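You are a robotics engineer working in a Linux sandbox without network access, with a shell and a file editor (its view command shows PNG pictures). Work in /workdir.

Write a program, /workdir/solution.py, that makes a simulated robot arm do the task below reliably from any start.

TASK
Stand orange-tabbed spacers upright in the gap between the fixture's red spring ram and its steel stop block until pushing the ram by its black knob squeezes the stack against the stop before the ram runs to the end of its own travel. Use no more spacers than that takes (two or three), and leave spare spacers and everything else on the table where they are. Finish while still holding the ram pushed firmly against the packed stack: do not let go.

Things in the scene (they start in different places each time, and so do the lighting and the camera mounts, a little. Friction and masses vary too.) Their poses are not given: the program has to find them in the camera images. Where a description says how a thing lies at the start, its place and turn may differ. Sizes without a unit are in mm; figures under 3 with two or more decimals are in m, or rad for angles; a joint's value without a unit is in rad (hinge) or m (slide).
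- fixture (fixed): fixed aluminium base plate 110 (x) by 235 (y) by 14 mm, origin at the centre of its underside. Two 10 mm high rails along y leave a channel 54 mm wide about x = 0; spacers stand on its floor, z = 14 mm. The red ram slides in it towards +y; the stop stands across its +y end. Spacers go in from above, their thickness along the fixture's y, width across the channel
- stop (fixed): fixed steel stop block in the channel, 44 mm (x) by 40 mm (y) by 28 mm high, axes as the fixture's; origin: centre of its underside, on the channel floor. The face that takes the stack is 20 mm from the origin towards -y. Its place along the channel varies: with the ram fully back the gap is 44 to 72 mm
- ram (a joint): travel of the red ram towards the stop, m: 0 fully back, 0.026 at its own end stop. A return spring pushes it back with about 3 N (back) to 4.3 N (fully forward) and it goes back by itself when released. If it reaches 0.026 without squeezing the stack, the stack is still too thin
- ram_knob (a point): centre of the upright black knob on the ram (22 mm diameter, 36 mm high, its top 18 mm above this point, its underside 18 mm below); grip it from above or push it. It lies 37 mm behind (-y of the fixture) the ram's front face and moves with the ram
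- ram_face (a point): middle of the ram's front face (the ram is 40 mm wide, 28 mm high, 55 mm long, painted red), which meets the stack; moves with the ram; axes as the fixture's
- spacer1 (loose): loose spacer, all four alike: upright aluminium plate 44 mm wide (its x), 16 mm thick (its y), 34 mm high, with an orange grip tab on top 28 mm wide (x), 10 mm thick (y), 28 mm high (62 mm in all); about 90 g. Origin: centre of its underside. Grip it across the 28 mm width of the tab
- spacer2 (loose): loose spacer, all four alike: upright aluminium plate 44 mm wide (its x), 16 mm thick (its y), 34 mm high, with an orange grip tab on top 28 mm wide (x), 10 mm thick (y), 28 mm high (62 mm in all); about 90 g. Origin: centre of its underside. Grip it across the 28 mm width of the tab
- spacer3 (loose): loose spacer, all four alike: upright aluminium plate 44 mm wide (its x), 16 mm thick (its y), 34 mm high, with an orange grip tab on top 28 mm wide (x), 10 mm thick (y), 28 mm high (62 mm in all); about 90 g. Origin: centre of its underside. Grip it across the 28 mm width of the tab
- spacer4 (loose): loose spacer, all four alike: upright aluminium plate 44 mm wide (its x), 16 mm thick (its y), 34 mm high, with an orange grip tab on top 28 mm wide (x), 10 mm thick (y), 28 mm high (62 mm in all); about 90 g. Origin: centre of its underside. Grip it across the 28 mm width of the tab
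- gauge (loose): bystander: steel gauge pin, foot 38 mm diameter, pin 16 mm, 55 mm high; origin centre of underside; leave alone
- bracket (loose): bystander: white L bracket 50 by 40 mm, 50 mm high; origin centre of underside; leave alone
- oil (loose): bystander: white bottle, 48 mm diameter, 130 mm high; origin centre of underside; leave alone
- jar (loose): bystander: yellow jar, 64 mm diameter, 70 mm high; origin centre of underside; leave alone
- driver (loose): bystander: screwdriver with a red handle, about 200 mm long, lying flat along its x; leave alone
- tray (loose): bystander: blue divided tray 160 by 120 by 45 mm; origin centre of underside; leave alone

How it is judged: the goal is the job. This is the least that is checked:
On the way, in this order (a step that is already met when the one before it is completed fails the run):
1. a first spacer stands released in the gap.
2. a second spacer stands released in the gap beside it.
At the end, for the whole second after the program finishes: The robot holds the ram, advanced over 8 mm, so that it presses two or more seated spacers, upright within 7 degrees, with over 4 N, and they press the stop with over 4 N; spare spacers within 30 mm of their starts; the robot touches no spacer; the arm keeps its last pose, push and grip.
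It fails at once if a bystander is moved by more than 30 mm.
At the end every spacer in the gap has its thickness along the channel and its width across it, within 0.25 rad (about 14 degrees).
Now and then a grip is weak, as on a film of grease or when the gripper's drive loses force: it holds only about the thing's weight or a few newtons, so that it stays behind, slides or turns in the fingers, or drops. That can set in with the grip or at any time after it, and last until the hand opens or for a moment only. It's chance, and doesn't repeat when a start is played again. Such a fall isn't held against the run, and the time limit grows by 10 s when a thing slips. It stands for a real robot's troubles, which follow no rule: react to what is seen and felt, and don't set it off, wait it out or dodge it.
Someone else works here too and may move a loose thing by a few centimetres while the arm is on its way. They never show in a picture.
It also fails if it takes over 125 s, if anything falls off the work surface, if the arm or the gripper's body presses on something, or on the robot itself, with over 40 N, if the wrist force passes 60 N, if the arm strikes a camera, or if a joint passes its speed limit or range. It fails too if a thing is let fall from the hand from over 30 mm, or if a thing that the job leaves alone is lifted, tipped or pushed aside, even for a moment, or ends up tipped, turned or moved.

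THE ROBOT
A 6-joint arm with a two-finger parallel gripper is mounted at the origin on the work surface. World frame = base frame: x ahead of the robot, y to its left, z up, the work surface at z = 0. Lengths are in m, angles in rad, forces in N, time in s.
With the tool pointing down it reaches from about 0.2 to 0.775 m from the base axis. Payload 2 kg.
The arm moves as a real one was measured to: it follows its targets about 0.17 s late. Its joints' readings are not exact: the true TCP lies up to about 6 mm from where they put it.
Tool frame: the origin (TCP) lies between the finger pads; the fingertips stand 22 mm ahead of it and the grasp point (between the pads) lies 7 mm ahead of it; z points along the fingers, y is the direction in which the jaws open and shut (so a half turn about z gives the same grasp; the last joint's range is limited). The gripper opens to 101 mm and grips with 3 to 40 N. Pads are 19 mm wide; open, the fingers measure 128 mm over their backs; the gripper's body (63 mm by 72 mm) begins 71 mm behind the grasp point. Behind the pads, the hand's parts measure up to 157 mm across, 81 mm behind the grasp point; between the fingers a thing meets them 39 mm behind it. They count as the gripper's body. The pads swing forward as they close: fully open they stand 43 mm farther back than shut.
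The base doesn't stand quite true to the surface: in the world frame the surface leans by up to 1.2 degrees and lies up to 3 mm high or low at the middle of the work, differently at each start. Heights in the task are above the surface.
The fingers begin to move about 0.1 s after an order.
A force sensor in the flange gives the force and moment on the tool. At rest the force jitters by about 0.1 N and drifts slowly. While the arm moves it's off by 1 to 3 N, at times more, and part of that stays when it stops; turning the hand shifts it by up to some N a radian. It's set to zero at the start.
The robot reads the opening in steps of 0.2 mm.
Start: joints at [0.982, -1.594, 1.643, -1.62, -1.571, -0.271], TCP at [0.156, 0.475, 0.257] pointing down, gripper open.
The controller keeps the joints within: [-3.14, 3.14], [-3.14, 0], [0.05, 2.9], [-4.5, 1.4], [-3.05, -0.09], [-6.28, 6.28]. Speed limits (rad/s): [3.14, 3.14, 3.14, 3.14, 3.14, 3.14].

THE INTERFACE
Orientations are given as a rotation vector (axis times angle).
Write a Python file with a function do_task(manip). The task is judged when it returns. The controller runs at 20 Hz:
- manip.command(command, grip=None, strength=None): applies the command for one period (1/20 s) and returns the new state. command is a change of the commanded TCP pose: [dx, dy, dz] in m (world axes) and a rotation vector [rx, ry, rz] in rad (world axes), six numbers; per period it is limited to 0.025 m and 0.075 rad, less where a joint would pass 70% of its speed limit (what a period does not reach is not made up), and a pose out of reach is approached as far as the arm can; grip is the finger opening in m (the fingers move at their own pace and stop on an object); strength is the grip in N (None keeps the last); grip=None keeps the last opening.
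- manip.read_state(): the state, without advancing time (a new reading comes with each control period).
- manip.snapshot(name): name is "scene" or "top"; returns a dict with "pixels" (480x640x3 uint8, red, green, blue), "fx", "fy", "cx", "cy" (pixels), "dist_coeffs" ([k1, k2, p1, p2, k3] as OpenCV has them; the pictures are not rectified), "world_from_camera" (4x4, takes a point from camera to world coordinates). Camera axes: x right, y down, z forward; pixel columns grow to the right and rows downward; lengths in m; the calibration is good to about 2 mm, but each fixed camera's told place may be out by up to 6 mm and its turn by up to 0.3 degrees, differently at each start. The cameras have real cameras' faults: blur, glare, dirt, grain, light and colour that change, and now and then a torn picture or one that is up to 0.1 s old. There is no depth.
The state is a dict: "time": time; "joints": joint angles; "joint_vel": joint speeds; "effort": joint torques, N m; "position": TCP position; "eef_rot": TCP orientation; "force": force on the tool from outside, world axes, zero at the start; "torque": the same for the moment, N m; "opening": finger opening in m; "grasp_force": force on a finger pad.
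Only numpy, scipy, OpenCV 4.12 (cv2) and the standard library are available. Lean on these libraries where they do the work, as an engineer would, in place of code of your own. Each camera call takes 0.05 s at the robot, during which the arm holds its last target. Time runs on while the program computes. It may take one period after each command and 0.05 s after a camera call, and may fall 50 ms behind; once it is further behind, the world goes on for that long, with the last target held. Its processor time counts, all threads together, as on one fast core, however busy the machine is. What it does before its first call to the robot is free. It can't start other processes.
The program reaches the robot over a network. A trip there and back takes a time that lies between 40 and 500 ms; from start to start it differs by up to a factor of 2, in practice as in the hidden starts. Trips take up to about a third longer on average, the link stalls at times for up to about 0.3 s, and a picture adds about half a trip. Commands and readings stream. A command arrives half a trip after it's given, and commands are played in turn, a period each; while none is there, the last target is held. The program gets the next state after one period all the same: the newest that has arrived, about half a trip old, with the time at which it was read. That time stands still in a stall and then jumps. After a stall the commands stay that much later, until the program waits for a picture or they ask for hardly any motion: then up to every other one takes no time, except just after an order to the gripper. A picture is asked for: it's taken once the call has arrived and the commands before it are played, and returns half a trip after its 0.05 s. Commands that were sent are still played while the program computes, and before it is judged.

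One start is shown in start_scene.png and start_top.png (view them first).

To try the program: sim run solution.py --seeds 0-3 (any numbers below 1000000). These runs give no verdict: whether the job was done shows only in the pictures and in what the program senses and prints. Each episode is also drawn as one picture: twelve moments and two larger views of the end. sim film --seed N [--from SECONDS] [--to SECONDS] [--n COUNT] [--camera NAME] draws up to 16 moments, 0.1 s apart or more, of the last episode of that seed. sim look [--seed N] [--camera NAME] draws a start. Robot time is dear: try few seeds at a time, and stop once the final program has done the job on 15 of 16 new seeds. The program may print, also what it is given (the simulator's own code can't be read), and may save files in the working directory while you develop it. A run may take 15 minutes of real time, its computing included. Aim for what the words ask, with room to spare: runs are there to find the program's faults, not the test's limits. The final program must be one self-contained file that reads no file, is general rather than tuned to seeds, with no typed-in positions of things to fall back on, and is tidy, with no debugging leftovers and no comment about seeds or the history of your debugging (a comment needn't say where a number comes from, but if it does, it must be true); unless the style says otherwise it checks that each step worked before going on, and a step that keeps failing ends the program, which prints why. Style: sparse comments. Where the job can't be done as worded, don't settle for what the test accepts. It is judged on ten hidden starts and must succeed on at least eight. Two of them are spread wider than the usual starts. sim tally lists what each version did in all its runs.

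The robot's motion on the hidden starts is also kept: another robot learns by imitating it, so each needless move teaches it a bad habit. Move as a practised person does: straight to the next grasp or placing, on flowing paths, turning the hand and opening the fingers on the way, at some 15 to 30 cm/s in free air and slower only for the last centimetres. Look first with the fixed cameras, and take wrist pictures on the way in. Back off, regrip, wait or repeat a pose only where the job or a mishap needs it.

View /workdir/start_scene.png

View /workdir/start_top.png

```bash
cd /workdir; ls -la; sim --help; nproc; python3 --version
```

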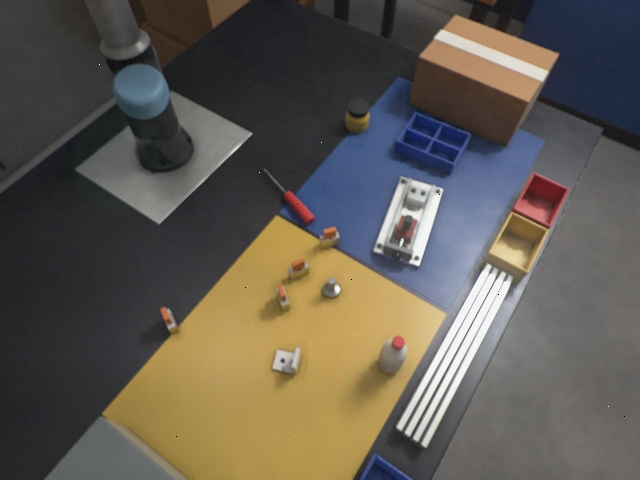

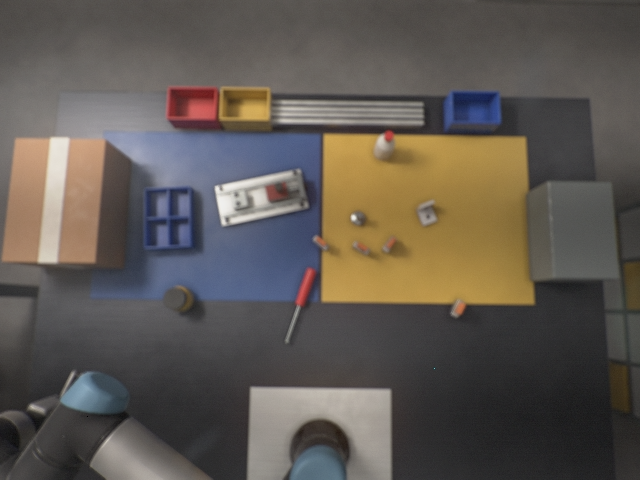

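```text
total 760
drwxr-xr-x  3 agent agent   4096 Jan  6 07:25 .
drwxr-xr-x 23 root  root    4096 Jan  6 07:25 ..
drwxr-xr-x  2 agent agent   4096 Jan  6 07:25 pics
-rw-r--r--  1 agent agent 400973 Jan  1  1970 start_scene.png
-rw-r--r--  1 agent agent 364325 Jan  1  1970 start_top.png
usage: sim [-h] {run,look,film,tally} ...

positional arguments:
  {run,look,film,tally}

options:
  -h, --help            show this help message and exit
4
Python 3.13.15
```

```bash
cd /workdir; for c in run look film tally; do sim $c --help; done; ls pics; python3 -c "import matplotlib" ; pip list 2>/dev/null
```

```bash
cd /workdir; python3 -c "
import cv2
a=cv2.imread('start_top.png');b=cv2.imread('start_scene.png')
cv2.imwrite('a.png',cv2.resize(a[150:330,200:480],None,fx=4.5,fy=4.5,interpolation=cv2.INTER_CUBIC))
cv2.imwrite('b.png',cv2.resize(b[160:340,250:470],None,fx=5.5,fy=5.5,interpolation=cv2.INTER_CUBIC))"
```

View /workdir/a.png

View /workdir/b.png

```text
usage: sim run [-h] [--seeds SEEDS] [--film] program

positional arguments:
  program

options:
  -h, --help     show this help message and exit
  --seeds SEEDS
  --film
usage: sim look [-h] [--seed SEED] [--camera CAMERA]

options:
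  -h, --help       show this help message and exit
  --seed SEED
  --camera CAMERA
usage: sim film [-h] [--seed SEED] [--from START] [--to STOP] [--n N]
                [--camera CAMERA]

options:
  -h, --help       show this help message and exit
  --seed SEED
  --from START
  --to STOP
  --n N
  --camera CAMERA
usage: sim tally [-h] [program]

positional arguments:
  program

options:
  -h, --help  show this help message and exit
Traceback (most recent call last):
  File "<string>", line 1, in <module>
    import matplotlib
ModuleNotFoundError: No module named 'matplotlib'
```

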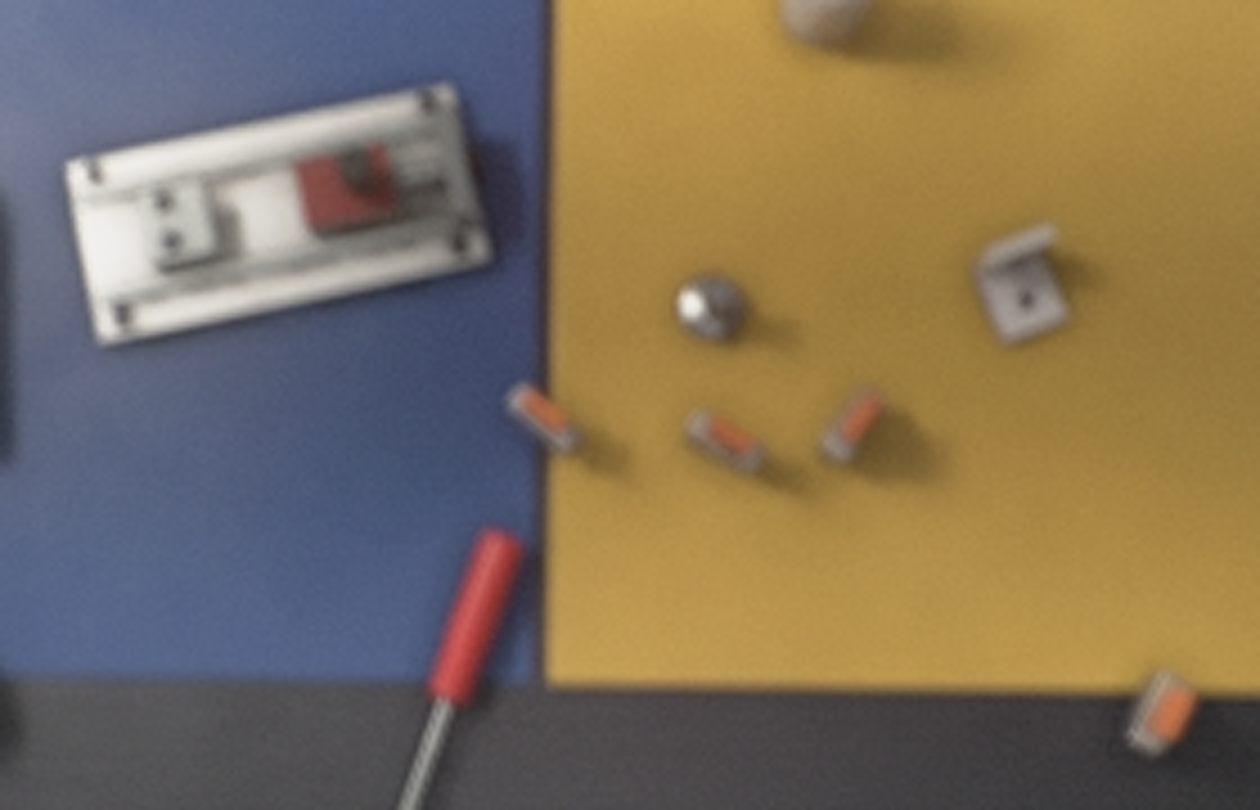

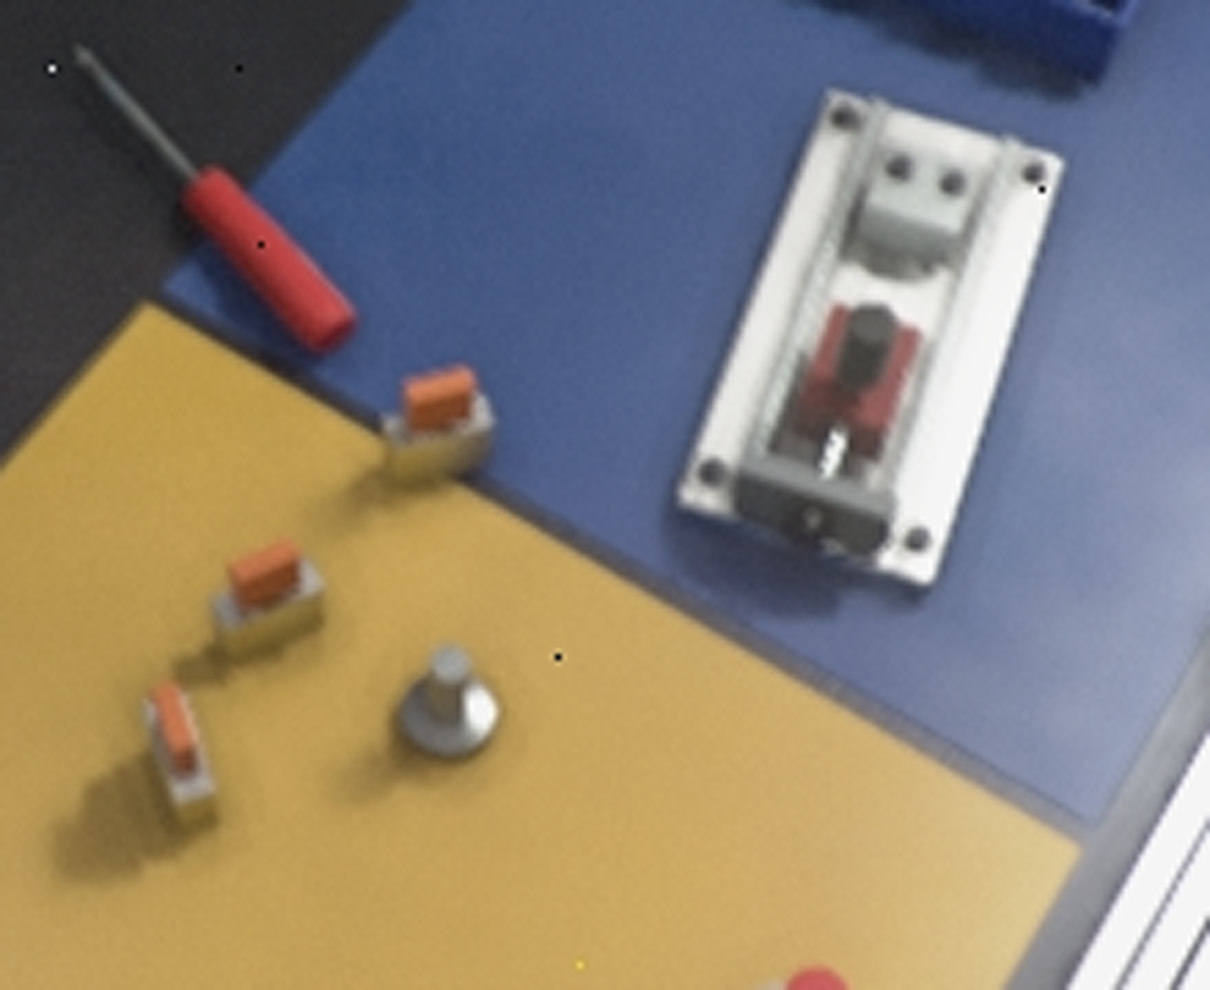

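```bash
cd /workdir; mkdir -p data; cat > ex1.py <<'E'
import numpy as np, pickle, time, os
from scipy.spatial.transform import Rotation as R
def do_task(m):
    np.set_printoptions(precision=4,suppress=True,linewidth=150)
    s=m.read_state(); print(s)
    out=[];log=[]
    def look(n=1):
        for i in range(n):
            for c in ('top','scene'):
                t=m.read_state()['time']
                p=m.snapshot(c); out.append((c,p,m.read_state())); print(c,t,m.read_state()['time'])
    look(2)
    for c,p,_ in out[:2]: print({k:v for k,v in p.items() if k!='pixels'})
    P=np.array(s['position']);Q=R.from_rotvec(s['eef_rot'])
    def go(p,yaw,T,g):
        nonlocal P,Q
        q=R.from_euler('z',yaw)*R.from_euler('x',np.pi)
        d=np.array(p)-P; w=(q*Q.inv()).as_rotvec(); n=int(T*20); u0=0
        for i in range(1,n+9):
            x=min(i/n,1);u=x**3*(10-15*x+6*x*x)
            st=m.command(np.r_[d*(u-u0),w*(u-u0)],grip=g); log.append((P+d*u,st));u0=u
        P=np.array(p);Q=q
        look(); print(P,m.read_state())
    y0=Q.as_euler('zyx'); print(y0, Q.as_matrix())
    y=np.arctan2(Q.as_matrix()[1,0],Q.as_matrix()[0,0])
    go([.55,.12,.16],y,2.5,.05)
    go([.45,-.1,.13],y-.8,1.5,.05)
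    go([.45,-.1,.13],y-1.6,1.5,.028)
    go([.35,-.3,.13],y-2.4,1.5,.07)
    pickle.dump((out,log),open('data/ex1_%d.pkl'%(time.time()*1000%1e8),'wb'))
E
sim run ex1.py --seeds 0; ls data pics; sim look --seed 1 --camera foo
```

```text
seed 0: ran (16.12 s)
  peaks (forces smoothed over 0.04 s; joint_speed as a share of its limit): {'wrist_N': 0.69, 'joint_speed': 0.31}
  printed:
    {'time': 0.0, 'joints': array([ 0.9817, -1.5939,  1.6434, -1.6203, -1.5708, -0.2713]), 'joint_vel': array([ 0.0012, -0.0006, -0.0019, -0.0012, -0.0017, -0.0003]), 'effort': array([  0.0508, -21.5823, -22.4993,  -2.4688,  -0.0252,   0.0265]), 'position': array([0.1562, 0.475 , 0.257 ]), 'eef_rot': array([2.545, 1.842, 0.   ]), 'force': array([0., 0., 0.]), 'torque': array([-0.0001, -0.0012,  0.0008]), 'grasp_force': 0.0, 'opening': 0.10074}
    top 0.0 0.375
    scene 0.375 0.875
    top 0.875 1.3833
    scene 1.3833 1.8833
    {'fx': 461.06, 'fy': 460.9133333333333, 'cx': 322.09999999999997, 'cy': 239.18666666666664, 'dist_coeffs': array([ 0.0076, -0.0499, -0.0001, -0.0005,  0.0331]), 'world_from_camera': array([[-0.0073, -0.9898,  0.1426,  0.3621],
           [-0.9999,  0.0086,  0.0081, -0.0391],
           [-0.0092, -0.1426, -0.9897,  1.203 ],
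           [ 0.    ,  0.    ,  0.    ,  1.    ]])}
    {'fx': 462.02, 'fy': 462.15999999999997, 'cx': 323.15333333333336, 'cy': 241.62666666666667, 'dist_coeffs': array([ 0.0059, -0.0444, -0.0001, -0.0001,  0.03  ]), 'world_from_camera': array([[ 0.827 ,  0.4779, -0.2962,  0.8169],
           [ 0.5622, -0.6973,  0.4446, -0.4737],
           [ 0.0059, -0.5342, -0.8454,  0.939 ],
           [ 0.    ,  0.    ,  0.    ,  1.    ]])}
    [-1.253   0.     -3.1416] [[ 0.3125  0.9499  0.    ]
     [ 0.9499 -0.3125  0.    ]
     [ 0.      0.     -1.    ]]
    top 4.7917 5.3333
    scene 5.3333 5.8417
    [0.55 0.12 0.16] {'time': 5.8417, 'joints': array([-0.0255, -1.4037,  1.6897, -1.8568, -1.5708, -1.2785]), 'joint_vel': array([ 0.0023, -0.001 , -0.0007,  0.0008,  0.0004,  0.0007]), 'effort': array([ -0.2248, -29.0379, -21.7526,  -2.3744,  -0.0227,  -0.0661]), 'position': array([0.55, 0.12, 0.16]), 'eef_rot': array([2.5449, 1.842 , 0.    ]), 'force': array([-0.2021,  0.0773, -0.1395]), 'torque': array([ 0.0275,  0.0332, -0.0281]), 'grasp_force': 0.0, 'opening': 0.04991}
    top 7.7417 8.275
    scene 8.275 8.7833
    [ 0.45 -0.1   0.13] {'time': 8.7833, 'joints': array([-0.5136, -1.6244,  2.0058, -1.9521, -1.5708, -0.9666]), 'joint_vel': array([ 0.0004,  0.0016, -0.0009, -0.0034,  0.0025, -0.0014]), 'effort': array([ -0.2177, -18.46  , -21.1799,  -2.3139,   0.0443,  -0.1237]), 'position': array([ 0.45, -0.1 ,  0.13]), 'eef_rot': array([3.0613, 0.7055, 0.    ]), 'force': array([ 3.887 , -1.6917, -0.0963]), 'torque': array([-0.0473, -0.1267, -0.0373]), 'grasp_force': 0.0, 'opening': 0.04991}
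    top 10.6917 11.225
    scene 11.225 11.7417
    [ 0.45 -0.1   0.13] {'time': 11.7417, 'joints': array([-0.5136, -1.6244,  2.0058, -1.9521, -1.5708, -0.1666]), 'joint_vel': array([ 0.    , -0.0001,  0.0024,  0.0002, -0.0001,  0.0025]), 'effort': array([ -0.3894, -18.4001, -21.3526,  -2.3838,  -0.0414,  -0.0639]), 'position': array([ 0.45, -0.1 ,  0.13]), 'eef_rot': array([ 3.0944, -0.5423,  0.    ]), 'force': array([ 4.2676, -6.0397, -0.0415]), 'torque': array([-0.1704, -0.1512, -0.0697]), 'grasp_force': 0.0, 'opening': 0.02806}
    top 13.6417 14.15
    scene 14.15 14.675
    [ 0.35 -0.3   0.13] {'time': 14.675, 'joints': array([-1.0036, -1.6244,  2.0058, -1.9521, -1.5708,  0.1434]), 'joint_vel': array([ 0.001 , -0.0011, -0.0007, -0.0003, -0.0012, -0.0001]), 'effort': array([ -0.1272, -18.3559, -21.208 ,  -2.4561,   0.0833,  -0.0224]), 'position': array([ 0.35, -0.3 ,  0.13]), 'eef_rot': array([-2.639 ,  1.7045,  0.    ]), 'force': array([ 1.89  , -9.482 , -0.1327]), 'torque': array([-0.3086, -0.0629, -0.0854]), 'grasp_force': 0.0, 'opening': 0.06992}
seed 0 drawn, picture: /workdir/pics/film_1_0.png
1 run
data:
ex1_20438297.pkl

pics:
film_1_0.png
refused: cameras: scene, top
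```

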